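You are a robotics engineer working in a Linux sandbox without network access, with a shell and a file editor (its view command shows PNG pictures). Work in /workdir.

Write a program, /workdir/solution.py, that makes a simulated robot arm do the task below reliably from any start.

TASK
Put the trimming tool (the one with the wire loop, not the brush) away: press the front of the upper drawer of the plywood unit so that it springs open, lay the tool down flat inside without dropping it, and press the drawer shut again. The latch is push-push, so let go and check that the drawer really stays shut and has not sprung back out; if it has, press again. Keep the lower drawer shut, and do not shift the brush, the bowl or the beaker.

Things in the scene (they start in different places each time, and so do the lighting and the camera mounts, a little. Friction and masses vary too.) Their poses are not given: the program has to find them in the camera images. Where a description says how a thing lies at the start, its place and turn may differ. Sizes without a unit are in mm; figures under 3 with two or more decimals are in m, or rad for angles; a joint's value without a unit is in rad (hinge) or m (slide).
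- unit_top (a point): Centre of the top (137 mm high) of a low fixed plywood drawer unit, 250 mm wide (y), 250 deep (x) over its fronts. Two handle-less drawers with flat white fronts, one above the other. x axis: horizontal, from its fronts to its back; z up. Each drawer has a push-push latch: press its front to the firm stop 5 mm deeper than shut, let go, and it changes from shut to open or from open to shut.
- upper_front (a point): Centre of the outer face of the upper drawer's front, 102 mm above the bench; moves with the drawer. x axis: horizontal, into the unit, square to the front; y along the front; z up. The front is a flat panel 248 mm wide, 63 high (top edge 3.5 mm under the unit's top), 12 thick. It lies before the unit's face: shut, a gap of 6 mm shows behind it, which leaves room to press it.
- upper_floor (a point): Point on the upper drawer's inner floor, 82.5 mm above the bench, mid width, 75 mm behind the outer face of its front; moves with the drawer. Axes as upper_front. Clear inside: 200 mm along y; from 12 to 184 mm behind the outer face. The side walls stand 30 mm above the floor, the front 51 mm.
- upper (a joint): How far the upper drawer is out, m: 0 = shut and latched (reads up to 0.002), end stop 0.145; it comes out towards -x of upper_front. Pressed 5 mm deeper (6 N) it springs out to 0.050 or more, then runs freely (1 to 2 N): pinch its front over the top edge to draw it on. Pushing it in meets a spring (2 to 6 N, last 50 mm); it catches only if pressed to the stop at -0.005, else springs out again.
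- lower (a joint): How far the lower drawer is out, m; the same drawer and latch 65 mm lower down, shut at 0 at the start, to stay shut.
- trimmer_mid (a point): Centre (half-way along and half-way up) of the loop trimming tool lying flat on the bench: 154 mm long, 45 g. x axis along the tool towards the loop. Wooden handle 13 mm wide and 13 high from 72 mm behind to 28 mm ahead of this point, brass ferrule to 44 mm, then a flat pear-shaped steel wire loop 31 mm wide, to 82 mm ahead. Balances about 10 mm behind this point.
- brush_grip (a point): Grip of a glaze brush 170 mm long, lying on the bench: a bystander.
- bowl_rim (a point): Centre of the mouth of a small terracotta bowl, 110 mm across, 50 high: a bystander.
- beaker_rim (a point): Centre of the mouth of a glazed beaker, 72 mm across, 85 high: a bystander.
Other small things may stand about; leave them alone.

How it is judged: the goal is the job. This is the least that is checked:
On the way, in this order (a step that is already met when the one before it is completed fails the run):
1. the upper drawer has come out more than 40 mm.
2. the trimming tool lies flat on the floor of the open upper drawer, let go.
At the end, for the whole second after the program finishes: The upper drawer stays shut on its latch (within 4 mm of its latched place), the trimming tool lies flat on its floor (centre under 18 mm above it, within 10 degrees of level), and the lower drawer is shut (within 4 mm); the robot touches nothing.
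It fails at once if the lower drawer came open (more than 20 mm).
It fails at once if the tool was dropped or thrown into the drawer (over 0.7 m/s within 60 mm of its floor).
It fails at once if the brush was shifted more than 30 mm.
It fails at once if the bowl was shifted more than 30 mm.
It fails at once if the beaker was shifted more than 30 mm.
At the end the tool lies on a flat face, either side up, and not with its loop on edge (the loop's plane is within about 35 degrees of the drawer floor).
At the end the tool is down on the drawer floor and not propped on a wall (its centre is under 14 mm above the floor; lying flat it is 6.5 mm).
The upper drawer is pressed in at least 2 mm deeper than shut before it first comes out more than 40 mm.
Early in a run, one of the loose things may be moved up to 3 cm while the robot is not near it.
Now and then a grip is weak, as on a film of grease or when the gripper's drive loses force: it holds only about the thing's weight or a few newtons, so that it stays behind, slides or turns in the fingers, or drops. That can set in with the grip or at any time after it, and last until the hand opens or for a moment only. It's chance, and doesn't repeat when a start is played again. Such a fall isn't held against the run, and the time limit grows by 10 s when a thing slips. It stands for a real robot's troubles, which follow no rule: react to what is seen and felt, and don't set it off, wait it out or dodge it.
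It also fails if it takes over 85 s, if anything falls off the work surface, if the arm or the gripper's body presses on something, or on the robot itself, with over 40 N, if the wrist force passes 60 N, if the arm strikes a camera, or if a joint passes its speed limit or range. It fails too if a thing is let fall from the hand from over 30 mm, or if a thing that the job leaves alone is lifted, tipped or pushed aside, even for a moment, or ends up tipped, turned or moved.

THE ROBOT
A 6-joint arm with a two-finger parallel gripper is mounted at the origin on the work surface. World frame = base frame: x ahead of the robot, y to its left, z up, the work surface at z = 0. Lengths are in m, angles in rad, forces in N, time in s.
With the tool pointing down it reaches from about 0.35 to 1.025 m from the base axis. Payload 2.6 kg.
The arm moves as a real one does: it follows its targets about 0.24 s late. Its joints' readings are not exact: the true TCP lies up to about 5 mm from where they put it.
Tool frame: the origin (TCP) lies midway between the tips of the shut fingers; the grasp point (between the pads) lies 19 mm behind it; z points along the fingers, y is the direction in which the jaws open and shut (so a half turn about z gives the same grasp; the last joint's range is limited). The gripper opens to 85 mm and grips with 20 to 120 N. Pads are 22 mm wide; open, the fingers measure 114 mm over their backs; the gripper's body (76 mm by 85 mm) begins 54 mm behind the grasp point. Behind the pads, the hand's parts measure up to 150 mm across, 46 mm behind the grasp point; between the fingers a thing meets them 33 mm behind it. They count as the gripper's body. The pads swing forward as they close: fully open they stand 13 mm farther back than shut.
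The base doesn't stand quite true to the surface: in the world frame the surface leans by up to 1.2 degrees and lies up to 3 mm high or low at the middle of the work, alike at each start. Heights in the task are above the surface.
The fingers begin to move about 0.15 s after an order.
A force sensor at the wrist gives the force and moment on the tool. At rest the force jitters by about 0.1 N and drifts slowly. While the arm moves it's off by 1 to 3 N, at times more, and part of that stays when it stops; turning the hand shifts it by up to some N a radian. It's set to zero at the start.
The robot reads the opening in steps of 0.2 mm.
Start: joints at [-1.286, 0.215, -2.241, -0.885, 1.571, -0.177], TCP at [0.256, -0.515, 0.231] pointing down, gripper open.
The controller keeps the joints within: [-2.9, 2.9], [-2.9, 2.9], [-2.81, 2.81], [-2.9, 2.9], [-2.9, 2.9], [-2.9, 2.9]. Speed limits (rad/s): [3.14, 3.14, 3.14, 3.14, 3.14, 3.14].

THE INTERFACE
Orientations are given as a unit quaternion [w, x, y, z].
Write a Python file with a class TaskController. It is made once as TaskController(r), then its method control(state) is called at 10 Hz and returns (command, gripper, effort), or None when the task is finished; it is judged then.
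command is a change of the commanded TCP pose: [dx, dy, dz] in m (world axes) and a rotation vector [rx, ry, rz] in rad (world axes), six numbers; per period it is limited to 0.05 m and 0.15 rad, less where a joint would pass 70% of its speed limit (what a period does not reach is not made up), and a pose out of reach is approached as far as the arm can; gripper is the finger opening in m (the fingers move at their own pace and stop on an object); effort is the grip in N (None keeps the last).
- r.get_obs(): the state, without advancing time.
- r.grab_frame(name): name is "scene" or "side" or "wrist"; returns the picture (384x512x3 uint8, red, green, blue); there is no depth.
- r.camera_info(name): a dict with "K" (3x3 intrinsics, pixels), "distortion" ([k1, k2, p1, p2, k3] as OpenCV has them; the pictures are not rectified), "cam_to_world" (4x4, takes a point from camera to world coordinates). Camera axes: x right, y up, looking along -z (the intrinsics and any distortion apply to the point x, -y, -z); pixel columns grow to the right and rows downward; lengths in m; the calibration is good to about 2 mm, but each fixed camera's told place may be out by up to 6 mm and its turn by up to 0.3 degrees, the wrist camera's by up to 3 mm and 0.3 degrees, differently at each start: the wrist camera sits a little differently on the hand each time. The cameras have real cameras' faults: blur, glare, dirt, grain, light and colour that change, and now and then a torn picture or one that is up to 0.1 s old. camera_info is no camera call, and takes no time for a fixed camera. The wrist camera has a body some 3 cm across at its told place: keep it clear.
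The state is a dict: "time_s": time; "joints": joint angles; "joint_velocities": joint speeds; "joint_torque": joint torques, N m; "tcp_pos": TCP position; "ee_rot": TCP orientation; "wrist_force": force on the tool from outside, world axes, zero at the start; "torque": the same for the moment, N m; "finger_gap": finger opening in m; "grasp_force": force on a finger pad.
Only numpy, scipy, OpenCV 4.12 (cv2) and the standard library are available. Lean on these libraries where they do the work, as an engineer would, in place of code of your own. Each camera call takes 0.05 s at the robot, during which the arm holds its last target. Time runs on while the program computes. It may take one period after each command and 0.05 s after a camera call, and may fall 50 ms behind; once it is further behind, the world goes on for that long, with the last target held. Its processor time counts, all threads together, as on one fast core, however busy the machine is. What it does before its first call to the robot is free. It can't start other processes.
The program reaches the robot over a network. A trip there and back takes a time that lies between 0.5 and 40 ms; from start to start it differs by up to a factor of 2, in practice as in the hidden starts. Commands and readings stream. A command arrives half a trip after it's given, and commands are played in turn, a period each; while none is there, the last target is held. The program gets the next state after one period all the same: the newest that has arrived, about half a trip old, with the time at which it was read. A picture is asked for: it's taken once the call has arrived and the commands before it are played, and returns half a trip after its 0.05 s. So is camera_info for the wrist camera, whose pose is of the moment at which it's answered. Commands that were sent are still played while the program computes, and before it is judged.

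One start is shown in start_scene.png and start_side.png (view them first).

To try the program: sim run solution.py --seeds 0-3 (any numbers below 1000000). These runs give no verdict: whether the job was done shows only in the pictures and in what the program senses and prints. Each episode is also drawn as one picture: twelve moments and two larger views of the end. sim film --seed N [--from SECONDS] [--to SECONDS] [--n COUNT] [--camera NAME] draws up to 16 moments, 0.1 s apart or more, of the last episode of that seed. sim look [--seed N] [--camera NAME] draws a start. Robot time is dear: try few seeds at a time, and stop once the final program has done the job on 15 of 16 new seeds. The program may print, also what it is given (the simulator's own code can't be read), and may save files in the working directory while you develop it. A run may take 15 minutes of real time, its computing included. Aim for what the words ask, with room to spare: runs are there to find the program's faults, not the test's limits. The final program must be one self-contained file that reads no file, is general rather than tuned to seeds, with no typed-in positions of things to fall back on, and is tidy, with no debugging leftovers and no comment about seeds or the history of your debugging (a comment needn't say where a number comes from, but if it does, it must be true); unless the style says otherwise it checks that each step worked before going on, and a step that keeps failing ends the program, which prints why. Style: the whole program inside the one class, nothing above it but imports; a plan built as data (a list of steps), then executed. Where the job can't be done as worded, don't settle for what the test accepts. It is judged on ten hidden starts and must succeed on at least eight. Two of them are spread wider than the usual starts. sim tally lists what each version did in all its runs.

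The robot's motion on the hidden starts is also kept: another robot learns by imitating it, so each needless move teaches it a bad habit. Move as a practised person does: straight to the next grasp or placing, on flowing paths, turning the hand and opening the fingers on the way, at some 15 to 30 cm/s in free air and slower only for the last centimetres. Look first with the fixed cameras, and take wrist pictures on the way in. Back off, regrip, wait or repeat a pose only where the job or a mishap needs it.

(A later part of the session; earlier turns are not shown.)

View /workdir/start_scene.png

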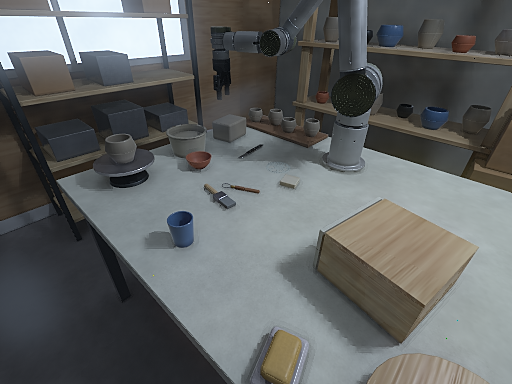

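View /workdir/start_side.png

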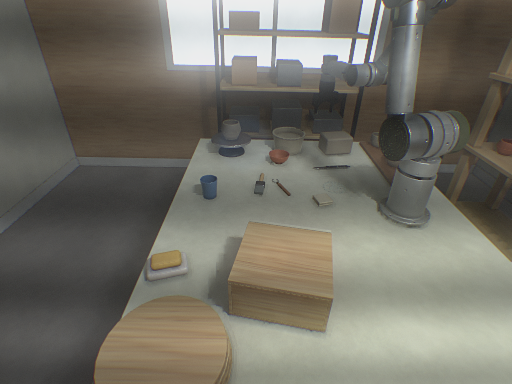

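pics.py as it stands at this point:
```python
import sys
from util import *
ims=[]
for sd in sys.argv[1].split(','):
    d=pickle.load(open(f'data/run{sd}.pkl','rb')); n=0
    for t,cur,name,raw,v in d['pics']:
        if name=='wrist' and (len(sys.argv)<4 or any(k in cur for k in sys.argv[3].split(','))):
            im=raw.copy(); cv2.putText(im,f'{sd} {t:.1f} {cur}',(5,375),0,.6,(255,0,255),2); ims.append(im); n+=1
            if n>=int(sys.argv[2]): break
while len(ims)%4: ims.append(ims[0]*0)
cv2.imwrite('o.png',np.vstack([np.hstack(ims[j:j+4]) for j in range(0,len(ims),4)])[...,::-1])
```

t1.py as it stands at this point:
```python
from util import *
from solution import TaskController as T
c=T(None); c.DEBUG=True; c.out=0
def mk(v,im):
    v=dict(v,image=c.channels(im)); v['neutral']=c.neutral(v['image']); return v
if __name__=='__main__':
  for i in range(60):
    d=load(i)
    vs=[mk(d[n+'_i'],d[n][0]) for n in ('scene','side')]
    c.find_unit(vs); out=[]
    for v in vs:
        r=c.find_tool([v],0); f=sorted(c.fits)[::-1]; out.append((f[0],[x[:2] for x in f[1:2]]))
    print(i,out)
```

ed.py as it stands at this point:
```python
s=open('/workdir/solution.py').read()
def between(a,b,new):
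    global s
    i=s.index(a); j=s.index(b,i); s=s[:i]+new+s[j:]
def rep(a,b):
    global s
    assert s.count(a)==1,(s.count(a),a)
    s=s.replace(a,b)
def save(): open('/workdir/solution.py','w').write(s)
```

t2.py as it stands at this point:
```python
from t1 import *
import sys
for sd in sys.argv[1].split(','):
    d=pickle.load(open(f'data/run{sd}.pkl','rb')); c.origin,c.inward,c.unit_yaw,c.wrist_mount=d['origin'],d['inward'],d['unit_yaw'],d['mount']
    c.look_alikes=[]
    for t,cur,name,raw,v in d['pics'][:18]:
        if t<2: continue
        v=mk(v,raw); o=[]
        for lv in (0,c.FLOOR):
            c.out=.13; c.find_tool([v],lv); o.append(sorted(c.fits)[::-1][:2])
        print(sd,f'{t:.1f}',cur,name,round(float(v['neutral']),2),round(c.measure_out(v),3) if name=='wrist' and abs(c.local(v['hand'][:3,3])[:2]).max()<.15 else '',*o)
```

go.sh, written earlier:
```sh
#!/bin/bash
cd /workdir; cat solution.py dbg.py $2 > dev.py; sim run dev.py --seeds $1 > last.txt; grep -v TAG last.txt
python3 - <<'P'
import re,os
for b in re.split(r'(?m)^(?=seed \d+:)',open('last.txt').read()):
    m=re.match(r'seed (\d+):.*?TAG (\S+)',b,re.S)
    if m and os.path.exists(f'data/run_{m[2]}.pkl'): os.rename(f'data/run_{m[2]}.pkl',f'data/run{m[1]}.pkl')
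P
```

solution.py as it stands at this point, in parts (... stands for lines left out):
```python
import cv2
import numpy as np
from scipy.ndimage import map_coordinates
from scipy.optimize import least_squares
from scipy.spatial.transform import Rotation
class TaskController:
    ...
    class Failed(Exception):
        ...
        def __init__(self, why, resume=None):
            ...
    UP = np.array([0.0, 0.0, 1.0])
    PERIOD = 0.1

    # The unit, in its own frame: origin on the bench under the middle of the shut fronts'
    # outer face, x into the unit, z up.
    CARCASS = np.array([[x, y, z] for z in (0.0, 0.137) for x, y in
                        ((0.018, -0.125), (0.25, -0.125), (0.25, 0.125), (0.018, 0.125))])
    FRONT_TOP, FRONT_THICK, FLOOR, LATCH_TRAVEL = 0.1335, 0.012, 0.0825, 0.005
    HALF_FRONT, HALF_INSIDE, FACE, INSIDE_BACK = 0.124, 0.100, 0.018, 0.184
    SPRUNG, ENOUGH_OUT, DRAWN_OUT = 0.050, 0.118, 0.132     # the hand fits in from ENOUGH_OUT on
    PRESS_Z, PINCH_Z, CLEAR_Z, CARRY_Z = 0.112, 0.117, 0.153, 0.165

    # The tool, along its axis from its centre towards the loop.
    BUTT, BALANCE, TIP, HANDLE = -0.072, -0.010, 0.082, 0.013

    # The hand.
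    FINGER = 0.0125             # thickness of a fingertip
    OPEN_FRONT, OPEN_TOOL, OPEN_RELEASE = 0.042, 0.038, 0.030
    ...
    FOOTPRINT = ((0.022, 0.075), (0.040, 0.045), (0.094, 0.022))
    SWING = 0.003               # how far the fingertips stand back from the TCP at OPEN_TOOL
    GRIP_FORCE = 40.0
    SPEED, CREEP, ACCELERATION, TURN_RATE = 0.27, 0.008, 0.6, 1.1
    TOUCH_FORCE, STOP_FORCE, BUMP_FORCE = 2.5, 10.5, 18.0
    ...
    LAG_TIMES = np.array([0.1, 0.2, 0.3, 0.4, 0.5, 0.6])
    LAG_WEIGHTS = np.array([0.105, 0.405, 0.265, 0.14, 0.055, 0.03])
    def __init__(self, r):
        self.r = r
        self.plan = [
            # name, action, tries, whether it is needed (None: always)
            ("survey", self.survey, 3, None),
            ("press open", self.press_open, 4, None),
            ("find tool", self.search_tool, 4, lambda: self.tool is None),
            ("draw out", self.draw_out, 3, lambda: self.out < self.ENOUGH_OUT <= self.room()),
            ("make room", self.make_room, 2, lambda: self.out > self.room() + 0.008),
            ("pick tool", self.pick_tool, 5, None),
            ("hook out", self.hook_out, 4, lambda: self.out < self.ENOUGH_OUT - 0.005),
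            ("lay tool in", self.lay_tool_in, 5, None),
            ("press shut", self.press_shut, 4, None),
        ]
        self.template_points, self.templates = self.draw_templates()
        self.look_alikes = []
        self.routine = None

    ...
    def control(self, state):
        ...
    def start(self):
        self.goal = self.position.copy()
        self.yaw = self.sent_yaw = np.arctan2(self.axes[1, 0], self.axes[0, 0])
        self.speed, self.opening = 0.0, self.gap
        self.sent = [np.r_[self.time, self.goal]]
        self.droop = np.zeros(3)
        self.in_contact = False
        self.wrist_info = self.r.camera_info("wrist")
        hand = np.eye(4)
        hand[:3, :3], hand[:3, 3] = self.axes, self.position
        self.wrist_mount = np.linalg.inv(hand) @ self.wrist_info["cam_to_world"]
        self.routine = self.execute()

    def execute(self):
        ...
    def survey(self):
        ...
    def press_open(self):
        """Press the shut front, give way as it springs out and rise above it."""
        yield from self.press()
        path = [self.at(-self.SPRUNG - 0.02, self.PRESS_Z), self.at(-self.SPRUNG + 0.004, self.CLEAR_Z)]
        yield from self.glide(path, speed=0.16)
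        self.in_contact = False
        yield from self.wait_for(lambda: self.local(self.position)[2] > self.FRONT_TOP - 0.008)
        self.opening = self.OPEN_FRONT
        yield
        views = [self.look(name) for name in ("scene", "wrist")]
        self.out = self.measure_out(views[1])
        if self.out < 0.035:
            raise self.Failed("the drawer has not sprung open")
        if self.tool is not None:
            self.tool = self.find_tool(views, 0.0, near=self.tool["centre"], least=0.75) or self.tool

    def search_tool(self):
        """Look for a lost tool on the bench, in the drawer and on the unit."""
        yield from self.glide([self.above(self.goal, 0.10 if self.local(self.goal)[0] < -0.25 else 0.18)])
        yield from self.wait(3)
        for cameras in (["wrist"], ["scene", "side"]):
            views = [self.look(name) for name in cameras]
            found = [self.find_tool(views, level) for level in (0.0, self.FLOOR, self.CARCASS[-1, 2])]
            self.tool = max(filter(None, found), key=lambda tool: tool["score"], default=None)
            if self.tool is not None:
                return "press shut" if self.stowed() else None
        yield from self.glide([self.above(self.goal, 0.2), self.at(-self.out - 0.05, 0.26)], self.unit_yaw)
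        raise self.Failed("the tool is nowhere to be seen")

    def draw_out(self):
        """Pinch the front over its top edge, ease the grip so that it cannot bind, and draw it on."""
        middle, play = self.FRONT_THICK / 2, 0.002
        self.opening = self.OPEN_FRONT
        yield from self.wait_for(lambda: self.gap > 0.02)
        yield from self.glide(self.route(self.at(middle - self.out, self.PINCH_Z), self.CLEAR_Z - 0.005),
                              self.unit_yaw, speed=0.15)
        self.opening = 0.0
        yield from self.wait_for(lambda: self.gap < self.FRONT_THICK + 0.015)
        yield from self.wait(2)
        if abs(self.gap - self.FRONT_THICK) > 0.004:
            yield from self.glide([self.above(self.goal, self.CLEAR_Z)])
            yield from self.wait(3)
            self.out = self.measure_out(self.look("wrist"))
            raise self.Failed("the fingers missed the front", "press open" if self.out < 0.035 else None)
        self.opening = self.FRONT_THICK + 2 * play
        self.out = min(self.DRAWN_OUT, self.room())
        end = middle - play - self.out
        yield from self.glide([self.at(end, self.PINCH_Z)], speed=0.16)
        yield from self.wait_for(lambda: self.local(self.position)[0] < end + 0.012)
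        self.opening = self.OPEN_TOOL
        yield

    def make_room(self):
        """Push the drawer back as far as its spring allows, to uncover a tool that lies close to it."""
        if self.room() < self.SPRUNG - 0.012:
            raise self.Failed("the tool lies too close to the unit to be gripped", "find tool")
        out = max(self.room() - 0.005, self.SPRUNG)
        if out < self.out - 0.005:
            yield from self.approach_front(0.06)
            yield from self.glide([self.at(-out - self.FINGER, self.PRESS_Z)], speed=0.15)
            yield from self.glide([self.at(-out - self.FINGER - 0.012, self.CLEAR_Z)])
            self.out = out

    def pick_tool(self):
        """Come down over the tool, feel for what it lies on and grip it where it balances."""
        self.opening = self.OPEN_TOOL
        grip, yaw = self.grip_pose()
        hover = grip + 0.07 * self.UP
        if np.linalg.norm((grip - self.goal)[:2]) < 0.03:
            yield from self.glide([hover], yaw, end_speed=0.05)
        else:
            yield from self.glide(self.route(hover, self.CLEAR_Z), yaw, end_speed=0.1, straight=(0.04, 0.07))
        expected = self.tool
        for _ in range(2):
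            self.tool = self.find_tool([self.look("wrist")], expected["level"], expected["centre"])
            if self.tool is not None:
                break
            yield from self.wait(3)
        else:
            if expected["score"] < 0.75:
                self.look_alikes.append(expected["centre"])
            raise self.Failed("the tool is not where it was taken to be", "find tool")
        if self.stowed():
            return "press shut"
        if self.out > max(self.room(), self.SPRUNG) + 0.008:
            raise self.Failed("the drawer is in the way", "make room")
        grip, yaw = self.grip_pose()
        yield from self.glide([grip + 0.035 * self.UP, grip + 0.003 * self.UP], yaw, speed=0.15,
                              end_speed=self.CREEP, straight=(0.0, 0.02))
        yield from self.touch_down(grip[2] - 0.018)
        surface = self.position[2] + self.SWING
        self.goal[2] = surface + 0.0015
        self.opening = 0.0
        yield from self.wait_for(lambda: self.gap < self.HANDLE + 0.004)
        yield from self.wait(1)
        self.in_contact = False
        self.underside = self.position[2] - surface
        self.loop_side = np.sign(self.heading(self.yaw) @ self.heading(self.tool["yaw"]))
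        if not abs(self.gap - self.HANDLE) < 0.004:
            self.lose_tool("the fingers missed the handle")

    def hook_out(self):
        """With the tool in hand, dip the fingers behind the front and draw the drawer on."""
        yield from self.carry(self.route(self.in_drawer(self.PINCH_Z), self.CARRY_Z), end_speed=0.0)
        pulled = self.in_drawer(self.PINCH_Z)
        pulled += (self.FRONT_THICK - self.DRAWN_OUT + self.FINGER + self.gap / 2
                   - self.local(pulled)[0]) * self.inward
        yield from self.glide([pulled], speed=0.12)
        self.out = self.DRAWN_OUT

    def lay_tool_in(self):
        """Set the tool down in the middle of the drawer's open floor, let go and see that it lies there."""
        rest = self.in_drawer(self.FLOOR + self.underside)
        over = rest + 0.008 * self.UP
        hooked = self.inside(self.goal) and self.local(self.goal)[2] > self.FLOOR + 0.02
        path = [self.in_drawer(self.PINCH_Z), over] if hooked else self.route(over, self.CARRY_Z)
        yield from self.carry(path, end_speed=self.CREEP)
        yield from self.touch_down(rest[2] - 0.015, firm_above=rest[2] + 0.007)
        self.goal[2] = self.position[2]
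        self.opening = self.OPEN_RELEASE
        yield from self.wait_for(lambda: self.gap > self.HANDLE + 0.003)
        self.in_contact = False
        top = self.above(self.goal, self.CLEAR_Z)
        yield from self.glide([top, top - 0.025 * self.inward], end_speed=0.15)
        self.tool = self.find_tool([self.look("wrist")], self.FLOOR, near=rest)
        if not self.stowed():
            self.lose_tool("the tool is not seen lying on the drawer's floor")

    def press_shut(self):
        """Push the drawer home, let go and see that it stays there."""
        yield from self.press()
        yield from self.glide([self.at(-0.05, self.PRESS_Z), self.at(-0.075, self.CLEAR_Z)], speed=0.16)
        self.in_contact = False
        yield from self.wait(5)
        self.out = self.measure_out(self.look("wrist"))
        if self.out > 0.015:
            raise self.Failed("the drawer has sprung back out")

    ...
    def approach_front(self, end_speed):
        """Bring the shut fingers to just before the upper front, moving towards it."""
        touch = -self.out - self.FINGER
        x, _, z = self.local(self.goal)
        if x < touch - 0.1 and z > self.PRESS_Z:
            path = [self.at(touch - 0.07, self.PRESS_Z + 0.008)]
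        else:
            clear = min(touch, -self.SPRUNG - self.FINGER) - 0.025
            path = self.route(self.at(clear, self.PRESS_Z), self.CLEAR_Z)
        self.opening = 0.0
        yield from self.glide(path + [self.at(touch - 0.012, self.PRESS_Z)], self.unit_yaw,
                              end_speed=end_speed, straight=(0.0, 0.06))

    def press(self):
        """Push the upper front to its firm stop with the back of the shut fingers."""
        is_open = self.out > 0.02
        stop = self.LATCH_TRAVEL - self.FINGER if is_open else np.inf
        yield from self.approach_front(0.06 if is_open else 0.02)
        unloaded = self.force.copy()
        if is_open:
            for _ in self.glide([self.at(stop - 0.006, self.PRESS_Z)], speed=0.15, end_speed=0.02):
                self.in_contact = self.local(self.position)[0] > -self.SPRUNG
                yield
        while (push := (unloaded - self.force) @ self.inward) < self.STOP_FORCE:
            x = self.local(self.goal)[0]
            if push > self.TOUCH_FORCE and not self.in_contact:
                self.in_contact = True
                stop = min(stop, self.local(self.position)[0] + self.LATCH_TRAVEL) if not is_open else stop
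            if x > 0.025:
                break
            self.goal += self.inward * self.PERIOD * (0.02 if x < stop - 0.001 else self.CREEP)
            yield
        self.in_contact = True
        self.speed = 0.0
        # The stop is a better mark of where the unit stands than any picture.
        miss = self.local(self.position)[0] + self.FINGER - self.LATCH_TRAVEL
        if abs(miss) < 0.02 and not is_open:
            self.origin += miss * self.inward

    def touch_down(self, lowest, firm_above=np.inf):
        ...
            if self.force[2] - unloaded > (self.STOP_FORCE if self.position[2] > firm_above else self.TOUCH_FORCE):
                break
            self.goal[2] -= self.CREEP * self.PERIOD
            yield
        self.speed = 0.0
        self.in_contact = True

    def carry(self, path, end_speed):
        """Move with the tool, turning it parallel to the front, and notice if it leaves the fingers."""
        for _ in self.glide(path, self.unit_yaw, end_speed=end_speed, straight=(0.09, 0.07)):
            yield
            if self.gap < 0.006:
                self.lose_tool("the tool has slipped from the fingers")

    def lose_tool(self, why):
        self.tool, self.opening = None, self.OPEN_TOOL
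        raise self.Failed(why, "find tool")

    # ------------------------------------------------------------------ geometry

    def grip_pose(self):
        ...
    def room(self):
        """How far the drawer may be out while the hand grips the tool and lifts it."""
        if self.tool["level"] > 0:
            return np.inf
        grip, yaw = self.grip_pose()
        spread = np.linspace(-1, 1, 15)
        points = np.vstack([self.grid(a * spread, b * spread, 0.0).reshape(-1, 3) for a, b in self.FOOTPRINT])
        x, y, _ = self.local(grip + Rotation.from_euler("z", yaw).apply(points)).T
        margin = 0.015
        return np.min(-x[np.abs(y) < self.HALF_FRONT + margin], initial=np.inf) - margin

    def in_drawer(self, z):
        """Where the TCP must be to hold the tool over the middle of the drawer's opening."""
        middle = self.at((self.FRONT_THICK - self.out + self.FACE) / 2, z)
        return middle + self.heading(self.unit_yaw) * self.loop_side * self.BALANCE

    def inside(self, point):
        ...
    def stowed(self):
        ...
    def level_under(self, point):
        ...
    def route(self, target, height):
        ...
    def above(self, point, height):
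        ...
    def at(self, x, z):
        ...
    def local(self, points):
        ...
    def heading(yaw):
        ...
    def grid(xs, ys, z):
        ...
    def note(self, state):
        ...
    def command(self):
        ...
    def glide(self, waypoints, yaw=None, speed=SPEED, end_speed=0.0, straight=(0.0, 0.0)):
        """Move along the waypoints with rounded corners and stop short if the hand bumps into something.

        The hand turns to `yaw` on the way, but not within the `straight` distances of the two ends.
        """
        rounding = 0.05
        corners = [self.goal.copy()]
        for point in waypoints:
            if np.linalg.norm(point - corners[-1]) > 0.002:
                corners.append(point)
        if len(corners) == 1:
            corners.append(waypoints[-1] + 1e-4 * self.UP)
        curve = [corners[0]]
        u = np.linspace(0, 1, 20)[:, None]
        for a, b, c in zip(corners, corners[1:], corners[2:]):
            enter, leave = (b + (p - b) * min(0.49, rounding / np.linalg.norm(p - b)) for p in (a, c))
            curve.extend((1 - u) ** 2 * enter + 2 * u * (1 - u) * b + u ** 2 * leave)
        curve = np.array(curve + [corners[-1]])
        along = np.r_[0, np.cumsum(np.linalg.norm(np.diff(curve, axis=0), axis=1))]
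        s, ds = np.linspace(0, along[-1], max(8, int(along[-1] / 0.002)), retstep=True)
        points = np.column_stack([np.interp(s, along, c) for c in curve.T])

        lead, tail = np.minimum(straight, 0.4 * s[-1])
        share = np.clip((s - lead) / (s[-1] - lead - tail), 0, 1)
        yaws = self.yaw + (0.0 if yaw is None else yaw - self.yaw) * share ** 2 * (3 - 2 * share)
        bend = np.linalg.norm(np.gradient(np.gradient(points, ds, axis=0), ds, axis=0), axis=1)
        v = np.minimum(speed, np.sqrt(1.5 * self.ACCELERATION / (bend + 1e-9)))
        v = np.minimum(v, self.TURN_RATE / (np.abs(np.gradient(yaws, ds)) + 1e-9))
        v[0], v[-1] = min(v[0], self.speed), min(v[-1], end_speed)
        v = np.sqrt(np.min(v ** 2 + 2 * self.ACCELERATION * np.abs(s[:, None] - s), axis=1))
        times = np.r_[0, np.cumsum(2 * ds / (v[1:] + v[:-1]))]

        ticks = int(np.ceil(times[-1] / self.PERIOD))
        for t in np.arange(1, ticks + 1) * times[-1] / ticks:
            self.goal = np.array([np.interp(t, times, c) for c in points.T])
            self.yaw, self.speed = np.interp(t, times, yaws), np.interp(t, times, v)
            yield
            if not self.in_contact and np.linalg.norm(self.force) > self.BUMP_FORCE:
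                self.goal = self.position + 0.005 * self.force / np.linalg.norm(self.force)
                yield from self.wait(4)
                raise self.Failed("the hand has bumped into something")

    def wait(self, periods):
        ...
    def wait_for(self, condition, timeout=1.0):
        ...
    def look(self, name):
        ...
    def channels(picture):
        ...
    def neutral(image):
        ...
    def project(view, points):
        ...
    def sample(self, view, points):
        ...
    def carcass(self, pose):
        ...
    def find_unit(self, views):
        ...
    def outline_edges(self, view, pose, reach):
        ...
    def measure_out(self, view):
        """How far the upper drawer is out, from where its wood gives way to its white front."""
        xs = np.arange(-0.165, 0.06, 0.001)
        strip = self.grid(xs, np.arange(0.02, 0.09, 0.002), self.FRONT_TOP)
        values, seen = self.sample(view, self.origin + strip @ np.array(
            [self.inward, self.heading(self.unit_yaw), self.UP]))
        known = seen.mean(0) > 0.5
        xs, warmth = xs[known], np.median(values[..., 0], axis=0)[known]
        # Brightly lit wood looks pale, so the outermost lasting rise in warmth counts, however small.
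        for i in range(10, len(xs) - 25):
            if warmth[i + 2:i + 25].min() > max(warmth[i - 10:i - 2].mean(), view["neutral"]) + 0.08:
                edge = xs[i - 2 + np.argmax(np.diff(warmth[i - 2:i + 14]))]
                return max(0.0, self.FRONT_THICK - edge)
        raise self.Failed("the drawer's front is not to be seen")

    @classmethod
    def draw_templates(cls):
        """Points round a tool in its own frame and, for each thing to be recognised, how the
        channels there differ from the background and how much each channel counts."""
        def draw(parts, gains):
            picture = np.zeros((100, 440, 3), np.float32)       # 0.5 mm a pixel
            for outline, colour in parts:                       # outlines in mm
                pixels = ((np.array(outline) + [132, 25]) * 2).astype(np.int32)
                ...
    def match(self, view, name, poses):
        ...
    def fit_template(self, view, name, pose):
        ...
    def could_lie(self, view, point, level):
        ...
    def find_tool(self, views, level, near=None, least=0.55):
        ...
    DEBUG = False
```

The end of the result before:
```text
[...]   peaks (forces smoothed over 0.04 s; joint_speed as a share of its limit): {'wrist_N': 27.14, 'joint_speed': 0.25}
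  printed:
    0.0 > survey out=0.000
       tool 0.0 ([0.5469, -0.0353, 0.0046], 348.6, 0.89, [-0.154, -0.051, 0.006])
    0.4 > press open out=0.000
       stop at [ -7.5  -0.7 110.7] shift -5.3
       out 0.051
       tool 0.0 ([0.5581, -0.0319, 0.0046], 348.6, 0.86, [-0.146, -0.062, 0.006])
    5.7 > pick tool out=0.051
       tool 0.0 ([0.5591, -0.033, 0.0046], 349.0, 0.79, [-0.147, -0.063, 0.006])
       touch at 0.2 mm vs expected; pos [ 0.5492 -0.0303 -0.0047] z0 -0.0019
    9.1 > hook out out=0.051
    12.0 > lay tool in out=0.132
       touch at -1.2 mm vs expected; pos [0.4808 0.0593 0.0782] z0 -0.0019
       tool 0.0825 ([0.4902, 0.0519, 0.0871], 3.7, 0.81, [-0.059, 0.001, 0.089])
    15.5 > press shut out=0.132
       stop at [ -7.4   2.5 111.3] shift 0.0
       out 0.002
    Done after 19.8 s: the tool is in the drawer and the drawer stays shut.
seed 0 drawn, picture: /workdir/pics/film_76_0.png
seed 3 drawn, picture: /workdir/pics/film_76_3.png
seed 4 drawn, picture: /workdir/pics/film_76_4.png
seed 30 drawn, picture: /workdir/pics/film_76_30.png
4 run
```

```bash
cd /workdir; python3 pics.py 0 8; python3 - <<'E'
from t1 import *
d=pickle.load(open(f'data/run0.pkl','rb')); c.origin,c.inward,c.unit_yaw,c.wrist_mount=d['origin'],d['inward'],d['unit_yaw'],d['mount']
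for t,cur,name,raw,v in d['pics']:
    if name=='wrist' and 'press' in cur and t<28:
        v=mk(v,raw); xs=np.arange(-.09,.1,.004)
        st=c.grid(xs,np.arange(.02,.09,.002),c.FRONT_TOP); val,seen=c.sample(v,c.origin+st@np.array([c.inward,c.heading(c.unit_yaw),c.UP]))
        print(t,v['neutral'],np.median(val[...,0],0).round(2),np.median(val[...,2],0).round(1),seen.mean(0).round(1),sep='\n')
E
```

View /workdir/o.png

View /workdir/pics/film_76_30.png

```text
6.2583
0.04168739
[0.1  0.1  0.11 0.1  0.11 0.11 0.11 0.1  0.1  0.1  0.07 0.01 0.01 0.29 0.39 0.37 0.39 0.35 0.41 0.38 0.36 0.38 0.42 0.42 0.41 0.39 0.38 0.44 0.35 0.08 0.21 0.07 0.1
 0.07 0.19 0.14 0.23 0.2  0.19 0.18 0.12 0.14 0.12 0.13 0.13 0.13 0.13 0.14]
[5.2 5.2 5.2 5.2 5.2 5.2 5.1 5.1 5.1 5.1 5.4 5.6 5.6 5.2 5.1 5.  5.1 5.2 5.1 5.1 5.1 5.1 4.9 4.9 4.8 4.7 4.8 5.1 5.4 5.5 5.5 5.5 5.5 5.5 5.5 5.5 5.5 5.5 5.5 5.5 5.5 5.5
 5.5 5.5 5.5 5.5 5.5 5.5]
[1. 1. 1. 1. 1. 1. 1. 1. 1. 1. 1. 1. 1. 1. 1. 1. 1. 1. 1. 1. 1. 1. 1. 1. 1. 1. 1. 1. 1. 1. 1. 1. 1. 1. 1. 1. 1. 1. 1. 1. 1. 1. 1. 1. 1. 1. 1. 1.]
22.75
0.035019018
[0.1  0.1  0.1  0.09 0.09 0.09 0.08 0.08 0.08 0.08 0.08 0.07 0.07 0.07 0.1  0.1  0.1  0.11 0.11 0.1  0.1  0.1  0.09 0.01 0.01 0.16 0.37 0.35 0.38 0.1  0.23 0.1  0.12
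 0.1  0.24 0.2  0.28 0.25 0.22 0.24 0.2  0.2  0.17 0.18 0.2  0.19 0.19 0.22]
[5.2 5.2 5.2 5.2 5.2 5.2 5.2 5.2 5.2 5.1 5.1 5.1 4.9 4.7 4.9 5.  5.  5.2 5.2 5.2 5.2 5.2 5.2 5.6 5.6 4.9 4.7 4.9 5.3 5.5 5.5 5.5 5.5 5.5 5.4 5.5 5.4 5.4 5.5 5.5 5.5 5.5
 5.5 5.5 5.5 5.5 5.5 5.5]
[1. 1. 1. 1. 1. 1. 1. 1. 1. 1. 1. 1. 1. 1. 1. 1. 1. 1. 1. 1. 1. 1. 1. 1. 1. 1. 1. 1. 1. 1. 1. 1. 1. 1. 1. 1. 1. 1. 1. 1. 1. 1. 1. 1. 1. 1. 1. 1.]
27.2417
0.030708408
[0.11 0.11 0.11 0.1  0.09 0.1  0.1  0.1  0.08 0.08 0.   0.   0.3  0.36 0.39 0.36 0.39 0.39 0.37 0.42 0.4  0.54 0.59 0.48 0.29 0.35 0.46 0.44 0.31 0.06 0.16 0.06 0.08
 0.06 0.17 0.13 0.22 0.18 0.15 0.17 0.13 0.14 0.11 0.12 0.13 0.13 0.13 0.16]
[5.2 5.2 5.2 5.2 5.2 5.2 5.1 5.2 5.4 5.4 5.6 5.6 5.2 5.1 5.1 5.2 5.1 5.1 5.1 4.9 4.7 4.6 4.6 4.5 4.5 4.6 5.1 5.1 5.4 5.6 5.5 5.6 5.5 5.5 5.5 5.5 5.5 5.5 5.5 5.5 5.5 5.5
 5.5 5.5 5.5 5.5 5.5 5.5]
[1. 1. 1. 1. 1. 1. 1. 1. 1. 1. 1. 1. 1. 1. 1. 1. 1. 1. 1. 1. 1. 1. 1. 1. 1. 1. 1. 1. 1. 1. 1. 1. 1. 1. 1. 1. 1. 1. 1. 1. 1. 1. 1. 1. 1. 1. 1. 1.]
```

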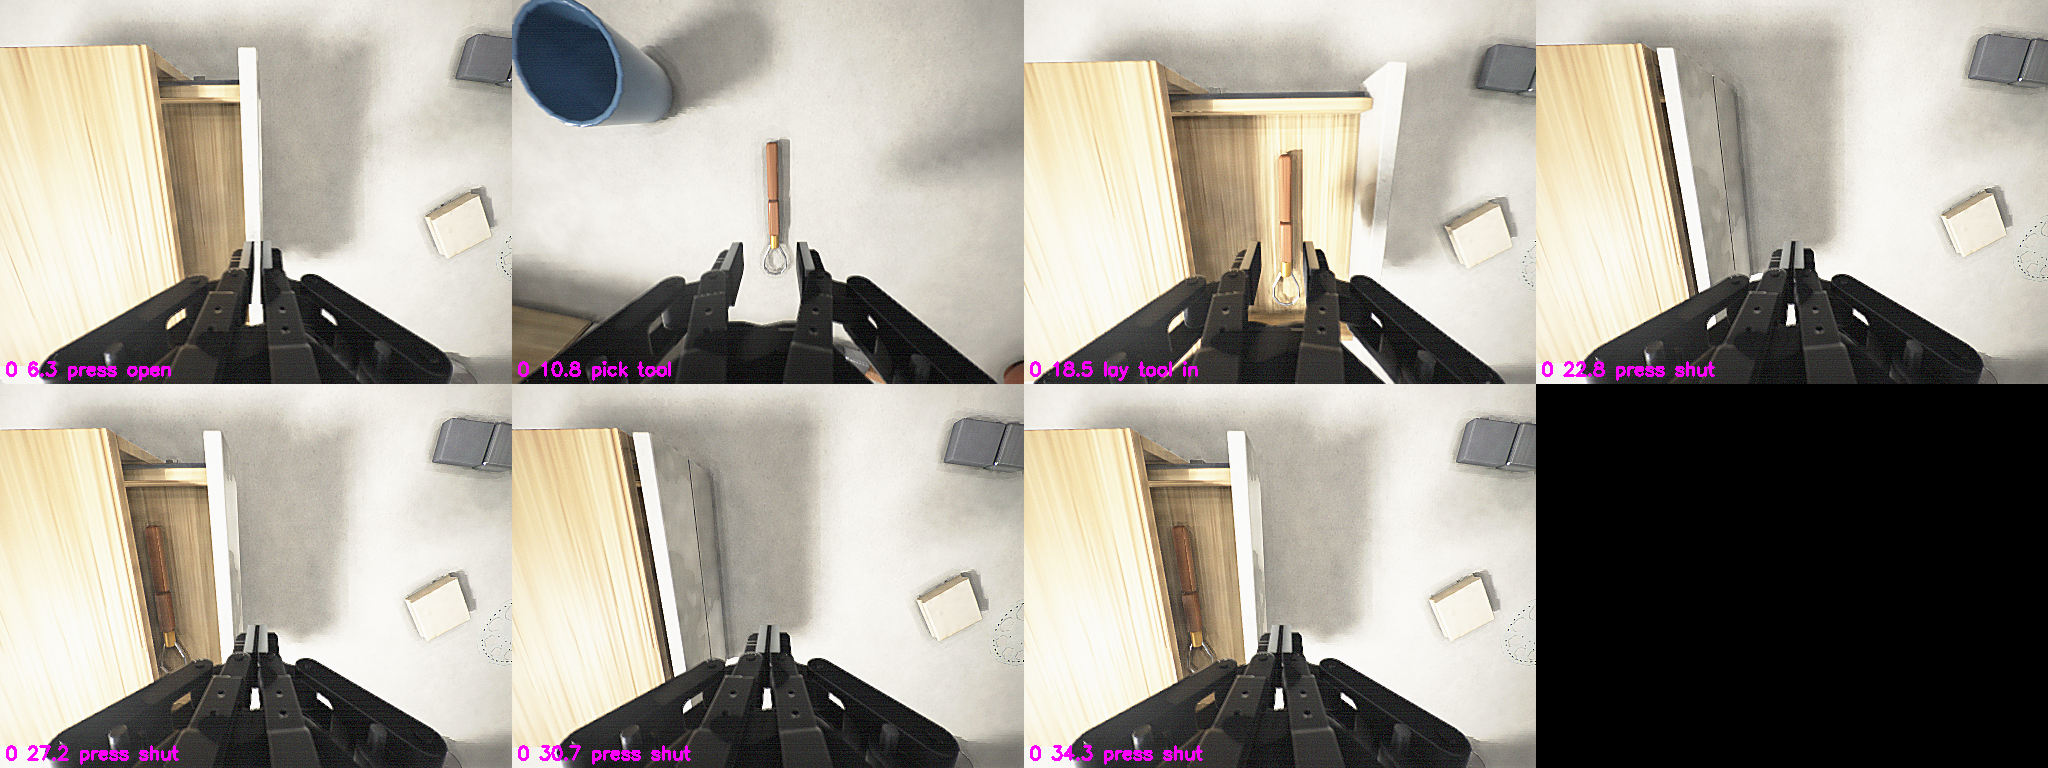

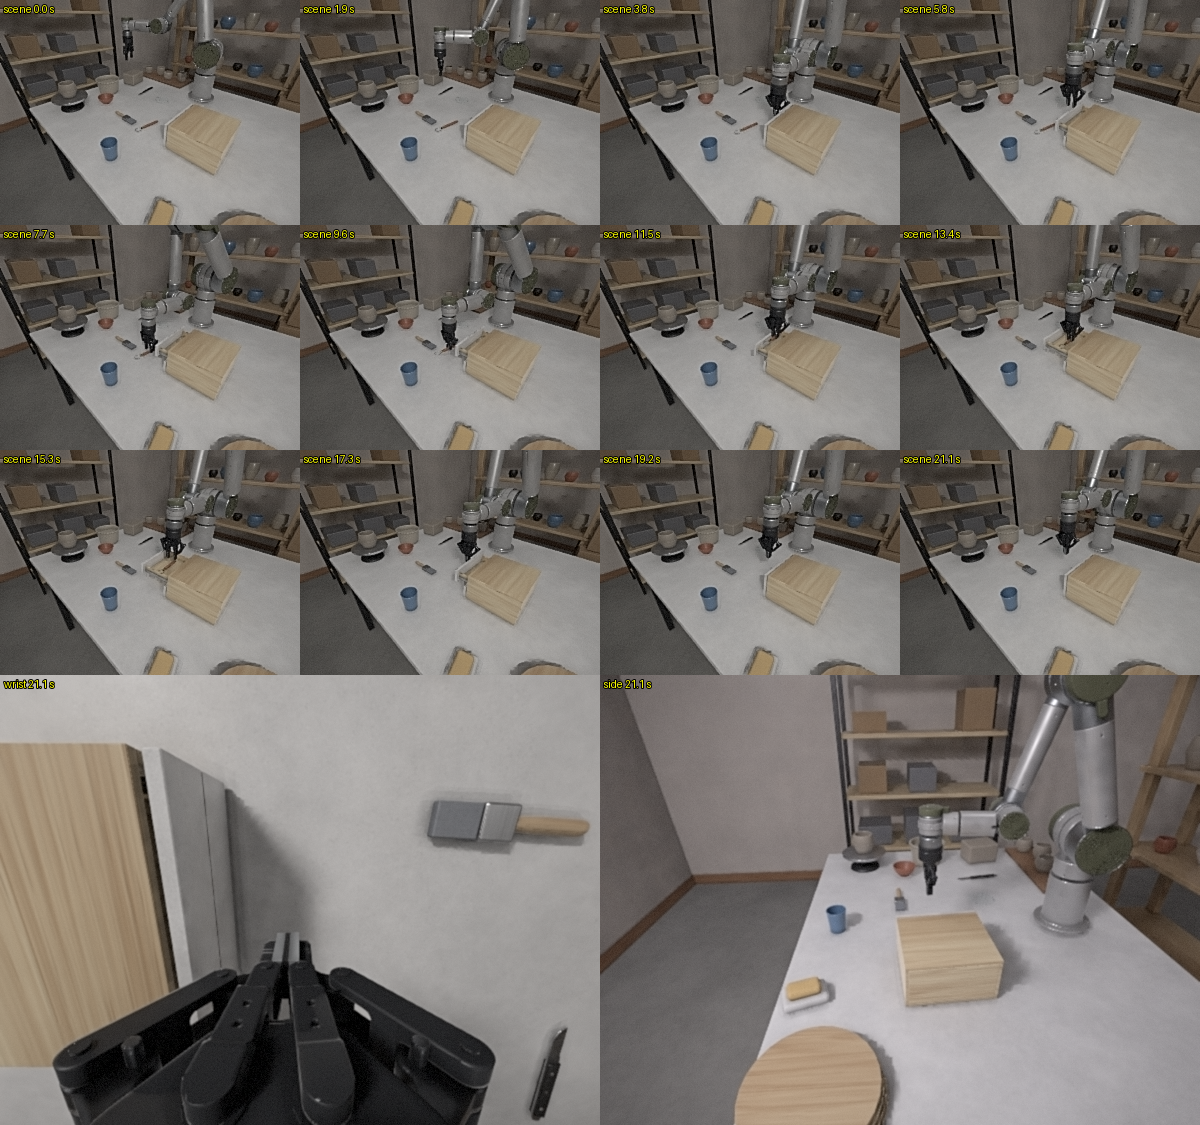

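```bash
cd /workdir; python3 - <<'E'
from ed import *
between('''        for i in range(10, len(xs) - 25):''','''    @classmethod
    def draw_templates''','''        for i in range(10, np.searchsorted(xs, self.FACE)):
            before = max(warmth[i - 10:i - 2].mean(), view["neutral"])
            if min(warmth[i + 2], np.percentile(warmth[i + 2:i + 25], 15)) > before + 0.08:
                edge = xs[i - 2 + np.argmax(np.diff(warmth[i - 2:i + 10]))]
                return max(0.0, self.FRONT_THICK - edge)
        return 0.0

''')
rep('"""How far the upper drawer is out, from where its wood gives way to its white front."""','"""How far the upper drawer is out, from where its wood gives way to its white front; 0 if none shows."""')
between('''            ("press open", self.press_open''','''            ("lay tool in"''','''            ("press open", self.press_open, 4, lambda: self.tool is None or self.room() > self.SPRUNG),
            ("find tool", self.search_tool, 4, lambda: self.tool is None),
            ("draw out", self.draw_out, 3, lambda: self.AJAR < self.out < self.ENOUGH_OUT <= self.room()),
            ("make room", self.make_room, 2, self.drawer_in_way),
            ("pick tool", self.pick_tool, 5, None),
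            ("press open, tool in hand", self.press_open, 4, lambda: self.out < self.AJAR),
            ("hook out", self.hook_out, 4, lambda: self.out < self.ENOUGH_OUT),
''')
rep("SPRUNG, ENOUGH_OUT, DRAWN_OUT = 0.050, 0.118, 0.132     # the hand fits in from ENOUGH_OUT on","AJAR, SPRUNG, ENOUGH_OUT, DRAWN_OUT = 0.020, 0.050, 0.118, 0.132    # the hand fits in at ENOUGH_OUT")
between('''        path = [self.at(-self.SPRUNG - 0.02''','''    def search_tool''','''        back = -self.SPRUNG - self.reach() - 0.008
        top = self.at(back, self.CARRY_Z) if self.holding else self.at(self.FRONT_THICK / 3 - self.SPRUNG, self.CLEAR_Z)
        yield from self.glide([self.at(back, self.PRESS_Z), top], speed=0.16)
        self.in_contact = False
        yield from self.wait_for(lambda: self.local(self.position)[2] > self.FRONT_TOP - 0.008)
        if not self.holding:
            self.opening = self.OPEN_FRONT
        yield
        views = [self.look(name) for name in ("scene", "wrist")]
        self.out = self.measure_out(views[1])
        if self.out < self.AJAR:
            raise self.Failed("the drawer has not sprung open")
        if self.tool is not None and not self.holding:
            self.tool = self.find_tool(views, 0.0, self.tool["centre"], least=0.72) or self.tool

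''')
rep('"press open" if self.out < 0.035 else None','"press open" if self.out < self.AJAR else None')
between('    def make_room','    def pick_tool','''    def make_room(self):
        """Push the drawer back, or shut if its spring leaves no choice, to uncover a tool that lies close to it."""
        if self.room() < -self.ROOM_SLACK:
            raise self.Failed("the tool lies too close to the unit to be gripped", "find tool")
        if self.room() < self.SPRUNG:
            yield from self.press_shut()
            return
        out = max(self.room() - 0.005, self.SPRUNG)
        yield from self.approach_front(0.06)
        yield from self.glide([self.at(-out - self.FINGER, self.PRESS_Z)], speed=0.15)
        yield from self.glide([self.at(-out - self.FINGER - 0.012, self.CLEAR_Z)])
        self.out = out

''')
rep("if self.out > max(self.room(), self.SPRUNG) + 0.008:","if self.drawer_in_way():")
rep('''    def in_drawer(''','''    def drawer_in_way(self):
        return self.out > self.room() + self.ROOM_SLACK

    def reach(self):
        """From the TCP to the back of a finger, with the fingers shut or on the tool."""
        return self.FINGER + self.holding * self.HANDLE / 2

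    def in_drawer(''')
rep("        margin = 0.015\n        return np.min(-x[np.abs(y) < self.HALF_FRONT + margin], initial=np.inf) - margin","        return np.min(-x[np.abs(y) < self.HALF_FRONT + self.ROOM_MARGIN], initial=np.inf) - self.ROOM_MARGIN")
rep("    SWING = ","    ROOM_MARGIN, ROOM_SLACK = 0.015, 0.009      # clearance aimed for, and how much of it may be given up\n    NEAREST = 0.41              # paths keep this far from the arm's base axis\n    SWING = ")
rep('''            self.lose_tool("the fingers missed the handle")
''','''            self.lose_tool("the fingers missed the handle")
        self.holding = True
''')
rep('''        self.opening = self.OPEN_RELEASE
''','''        self.opening, self.holding = self.OPEN_RELEASE, False
''')
rep("self.tool, self.opening = None, self.OPEN_TOOL","self.tool, self.opening, self.holding = None, self.OPEN_TOOL, False")
rep("        self.in_contact = False\n        self.wrist_info","        self.in_contact = self.holding = False\n        self.wrist_info")
rep("        touch = -self.out - self.FINGER\n","        touch = -self.out - self.reach()\n")
rep("min(touch, -self.SPRUNG - self.FINGER)","min(touch, -self.SPRUNG - self.reach())")
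rep("end_speed=end_speed, straight=(0.0, 0.06))","end_speed=end_speed, straight=(0.09 * self.holding, 0.08))")
rep("is_open = self.out > 0.02","is_open = self.out > self.AJAR")
rep("stop = self.LATCH_TRAVEL - self.FINGER if","stop = self.LATCH_TRAVEL - self.reach() if")
rep("miss = self.local(self.position)[0] + self.FINGER","miss = self.local(self.position)[0] + self.reach()")
rep("stop = min(stop, self.local(self.position)[0] + self.LATCH_TRAVEL) if not is_open else stop","if not is_open:\n                    stop = self.local(self.position)[0] + self.LATCH_TRAVEL")
rep("if self.out > 0.015:","if self.out > self.AJAR:")
between("        pulled = self.in_drawer","        self.out = self.DRAWN_OUT",'''        travel = self.local(self.goal)[0] - (self.FRONT_THICK - self.DRAWN_OUT + self.reach())
        yield from self.glide([self.goal - travel * self.inward], speed=0.12)
''')
between("        for _ in self.glide(path, self.unit_yaw, end_speed=end_speed, straight=(0.09","    def lose_tool","@@")
between('    def carry(','@@','')
rep('@@','')
rep("yield from self.carry(self.route(self.in_drawer(self.PINCH_Z), self.CARRY_Z), end_speed=0.0)","yield from self.glide(self.route(self.in_drawer(self.PINCH_Z), self.CARRY_Z), self.unit_yaw,\n                              straight=(0.11, 0.07))")
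rep("yield from self.carry(path, end_speed=self.CREEP)","yield from self.glide(path, self.unit_yaw, end_speed=self.CREEP, straight=(0.11, 0.09))")
rep('''            if not self.in_contact and np.linalg.norm(self.force)''','''            if self.holding and not self.in_contact and self.gap < 0.006:
                self.lose_tool("the tool has slipped from the fingers")
            if not self.in_contact and np.linalg.norm(self.force)''')
rep("and stop short if the hand bumps into something.","; stop short on a bump or if the tool is lost.")
rep("corners ; stop","corners; stop")
rep('''            if np.linalg.norm(point - corners[-1]) > 0.002:
                corners.append(point)
''','''            line = np.linspace(corners[-1], point, 11)
            radii = np.linalg.norm(line[:, :2], axis=1)
            if radii.min() < min(self.NEAREST, radii[0], radii[-1]) - 0.01:
                scale = self.NEAREST / radii.min()
                corners.append(line[radii.argmin()] * [scale, scale, 1])
            if np.linalg.norm(point - corners[-1]) > 0.002:
                corners.append(point)
''')
save()
E
python3 t2.py 0,3,4,30 | grep wrist | cut -c1-120; ./go.sh 0,53,12,44,56,7 | grep -v "drawn"
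```

```text
0 6.3 press open wrist 0.04 0.051 [(0.31, 0.2, [73.0, -89.0], 180)] []
0 10.8 pick tool wrist 0.04  [(0.86, 0.5, [-193.0, -336.0], 195)] []
0 18.5 lay tool in wrist 0.04 0.084 [(0.25, 0.18, [86.0, -90.0], 177)] [(0.7, 0.5, [-60.0, -1.0], 179)]
0 22.8 press shut wrist 0.04 0.002 [] []
0 27.2 press shut wrist 0.03 0.055 [(0.28, 0.19, [96.0, -89.0], 179)] []
0 30.7 press shut wrist 0.04 0.002 [] []
0 34.3 press shut wrist 0.03 0.055 [] []
3 6.3 press open wrist 0.05 0.049 [(0.88, 0.6, [-309.0, -43.0], 267)] []
3 11.0 pick tool wrist 0.05  [(0.83, 0.58, [-308.0, -40.0], 267)] []
3 17.5 lay tool in wrist 0.05 0.125 [] [(0.71, 0.29, [-58.0, -1.0], 179)]
3 21.8 press shut wrist 0.05 0.0 [] []
4 6.3 press open wrist 0.05 0.05 [(0.87, 0.71, [-243.0, -184.0], 44)] []
4 10.4 pick tool wrist 0.05  [(0.85, 0.51, [-249.0, -184.0], 43)] []
4 18.0 lay tool in wrist 0.05 0.121 [] [(0.82, 0.3, [-60.0, -2.0], 0)]
4 22.3 press shut wrist 0.05 0.003 [] []
30 5.7 press open wrist 0.0 0.051 [(0.4, 0.61, [-371.0, -72.0], 267)] [(0.57, 0.63, [-118.0, -56.0], 345)]
seed 0: ran (24.17 s, 0.18 s of it while the program computed)
  peaks (forces smoothed over 0.04 s; joint_speed as a share of its limit): {'wrist_N': 26.85, 'joint_speed': 0.24}
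  printed:
    0.0 > survey out=0.000
       tool 0.0 ([0.7053, -0.0282, 0.0058], 178.9, 0.87, [-0.18, -0.327, 0.007])
    0.5 > press open out=0.000
       stop at [ -7.5   0.9 108.9] shift -1.0
       out 0.050
       tool 0.0 ([0.7079, -0.0451, 0.0058], 179.1, 0.88, [-0.194, -0.334, 0.007])
    6.4 > draw out out=0.050
    8.6 > pick tool out=0.132
       tool 0.0 ([0.7139, -0.0449, 0.0058], -179.5, 0.84, [-0.193, -0.339, 0.007])
       touch at 0.9 mm vs expected; pos [ 0.7255 -0.0441 -0.0027] z0 -0.0007
    13.0 > lay tool in out=0.132
       touch at -3.2 mm vs expected; pos [0.4351 0.1795 0.0772] z0 -0.0007
       tool 0.0825 ([0.4201, 0.1731, 0.0883], 165.4, 0.72, [-0.062, 0.002, 0.089])
    18.6 > press shut out=0.132
       stop at [-7.400e+00 -1.000e-01  1.115e+02] shift 0.0
       out 0.002
    Done after 22.9 s: the tool is in the drawer and the drawer stays shut.
seed 53: ran (22.54 s, 0.15 s of it while the program computed)
  peaks (forces smoothed over 0.04 s; joint_speed as a share of its limit): {'wrist_N': 17.15, 'joint_speed': 0.39}
  printed:
    0.0 > survey out=0.000
       tool 0.0 ([0.4301, -0.062, 0.0069], 287.2, 0.79, [-0.167, 0.105, 0.006])
    0.4 > pick tool out=0.000
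       tool 0.0 ([0.4236, -0.097, 0.0069], 288.2, 0.84, [-0.199, 0.12, 0.006])
       touch at -3.2 mm vs expected; pos [ 0.4202 -0.0877 -0.0058] z0 0.0004
    5.6 > press open, tool in hand out=0.000
       stop at [-14.   -0.5 111.3] shift -4.9
       out 0.053
    10.9 > hook out out=0.053
    12.9 > lay tool in out=0.132
       touch at -4.4 mm vs expected; pos [0.4987 0.0677 0.0785] z0 0.0004
       tool 0.0825 ([0.5108, 0.0641, 0.0894], 13.2, 0.79, [-0.057, -0.002, 0.089])
    16.8 > press shut out=0.132
       stop at [ -7.6   1.7 110.6] shift 0.0
       out 0.003
    Done after 21.2 s: the tool is in the drawer and the drawer stays shut.
seed 12: ran (22.95 s, 0.17 s of it while the program computed)
  peaks (forces smoothed over 0.04 s; joint_speed as a share of its limit): {'wrist_N': 25.43, 'joint_speed': 0.27}
  printed:
    0.0 > survey out=0.000
       tool 0.0 ([0.7196, -0.1234, 0.0043], 353.8, 0.75, [-0.214, -0.332, 0.006])
    0.4 > press open out=0.000
       stop at [ -7.5   0.8 109.4] shift -4.2
       out 0.049
       tool 0.0 None
    5.7 > draw out out=0.049
    7.8 > pick tool out=0.132
       tool 0.0 ([0.665, -0.1071, 0.0043], 176.3, 0.85, [-0.204, -0.276, 0.006])
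       touch at 2.1 mm vs expected; pos [ 0.675  -0.1063 -0.0031] z0 -0.0022
    12.0 > lay tool in out=0.132
       touch at -1.4 mm vs expected; pos [0.43   0.0907 0.0776] z0 -0.0022
       tool 0.0825 ([0.4196, 0.0849, 0.0868], 169.6, 0.79, [-0.058, -0.0, 0.089])
    17.2 > press shut out=0.132
       stop at [ -7.5   1.8 109.7] shift 0.0
       out 0.000
    Done after 21.6 s: the tool is in the drawer and the drawer stays shut.
seed 44: ran (20.91 s, 0.12 s of it while the program computed)
  peaks (forces smoothed over 0.04 s; joint_speed as a share of its limit): {'wrist_N': 18.29, 'joint_speed': 0.3}
  printed:
    0.0 > survey out=0.000
       tool 0.0 ([0.5369, -0.0642, 0.0043], 144.9, 0.65, [-0.139, 0.046, 0.006])
    0.4 > pick tool out=0.000
       tool 0.0 ([0.5318, -0.0642, 0.0043], 144.8, 0.82, [-0.137, 0.051, 0.006])
       touch at 0.5 mm vs expected; pos [ 0.54   -0.0717 -0.0047] z0 -0.0022
    5.1 > press open, tool in hand out=0.000
       stop at [-14.    0.9 110.9] shift 2.3
       out 0.050
    10.1 > hook out out=0.050
    12.1 > lay tool in out=0.132
       touch at 0.3 mm vs expected; pos [0.568  0.0373 0.0793] z0 -0.0022
       tool 0.0825 ([0.5567, 0.0278, 0.0868], -166.2, 0.78, [-0.057, 0.004, 0.089])
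    15.3 > press shut out=0.132
       stop at [ -7.6   0.5 112.4] shift 0.0
       out 0.000
    Done after 19.6 s: the tool is in the drawer and the drawer stays shut.
seed 56: ran (21.64 s, 0.22 s of it while the program computed)
  peaks (forces smoothed over 0.04 s; joint_speed as a share of its limit): {'wrist_N': 22.3, 'joint_speed': 0.35}
  printed:
    0.0 > survey out=0.000
       tool 0.0 ([0.6671, -0.1335, 0.0027], -152.7, 0.89, [-0.247, 0.011, 0.007])
    0.4 > press open out=0.000
       stop at [-7.500e+00  1.000e-01  1.105e+02] shift 0.7
       out 0.050
       tool 0.0 ([0.6509, -0.1125, 0.0027], -153.2, 0.92, [-0.225, 0.025, 0.007])
    6.5 > draw out out=0.050
    8.7 > pick tool out=0.129
       tool 0.0 ([0.6496, -0.1114, 0.0027], -152.7, 0.9, [-0.224, 0.026, 0.007])
       touch at 3.6 mm vs expected; pos [ 0.6586 -0.1072 -0.0032] z0 -0.0038
    11.8 > lay tool in out=0.129
       touch at 2.9 mm vs expected; pos [0.6668 0.0669 0.0802] z0 -0.0038
       tool 0.0825 ([0.6591, 0.0604, 0.0852], -174.3, 0.74, [-0.054, -0.003, 0.089])
    15.8 > press shut out=0.129
       stop at [ -7.4   1.4 112.1] shift 0.0
       out 0.000
    Done after 20.3 s: the tool is in the drawer and the drawer stays shut.
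seed 7: ran (23.11 s, 0.22 s of it while the program computed)
  peaks (forces smoothed over 0.04 s; joint_speed as a share of its limit): {'wrist_N': 21.74, 'joint_speed': 0.22}
  printed:
    0.0 > survey out=0.000
       tool 0.0 ([0.5941, -0.082, 0.0062], 159.8, 0.83, [-0.301, -0.097, 0.007])
    0.5 > press open out=0.000
       stop at [ -7.5   0.2 109.7] shift -6.8
       out 0.049
       tool 0.0 ([0.5793, -0.0939, 0.0062], 160.4, 0.86, [-0.309, -0.084, 0.007])
    6.1 > draw out out=0.049
    8.4 > pick tool out=0.132
       tool 0.0 ([0.577, -0.0974, 0.0062], 161.9, 0.83, [-0.313, -0.082, 0.007])
       touch at -0.8 mm vs expected; pos [ 0.5864 -0.1004 -0.0041] z0 -0.0003
    12.3 > lay tool in out=0.132
       touch at -2.6 mm vs expected; pos [0.5462 0.1714 0.0784] z0 -0.0003
       tool 0.0825 ([0.5328, 0.1635, 0.0887], 172.0, 0.73, [-0.062, 0.002, 0.089])
    17.5 > press shut out=0.132
       stop at [ -7.4  -0.4 111. ] shift 0.0
       out 0.000
    Done after 21.8 s: the tool is in the drawer and the drawer stays shut.
6 run
Traceback (most recent call last):
  File "/workdir/t2.py", line 11, in <module>
    print(sd,f'{t:.1f}',cur,name,round(float(v['neutral']),2),round(c.measure_out(v),3) if name=='wrist' and abs(c.local(v['hand'][:3,3])[:2]).max()<.15 else '',*o)
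                                                                    ~~~~~~~~~~~~~^^^
  File "/workdir/solution.py", line 607, in measure_out
    if min(warmth[i + 2], np.percentile(warmth[i + 2:i + 25], 15)) > before + 0.08:
           ~~~~~~^^^^^^^
IndexError: index 22 is out of bounds for axis 0 with size 22
```

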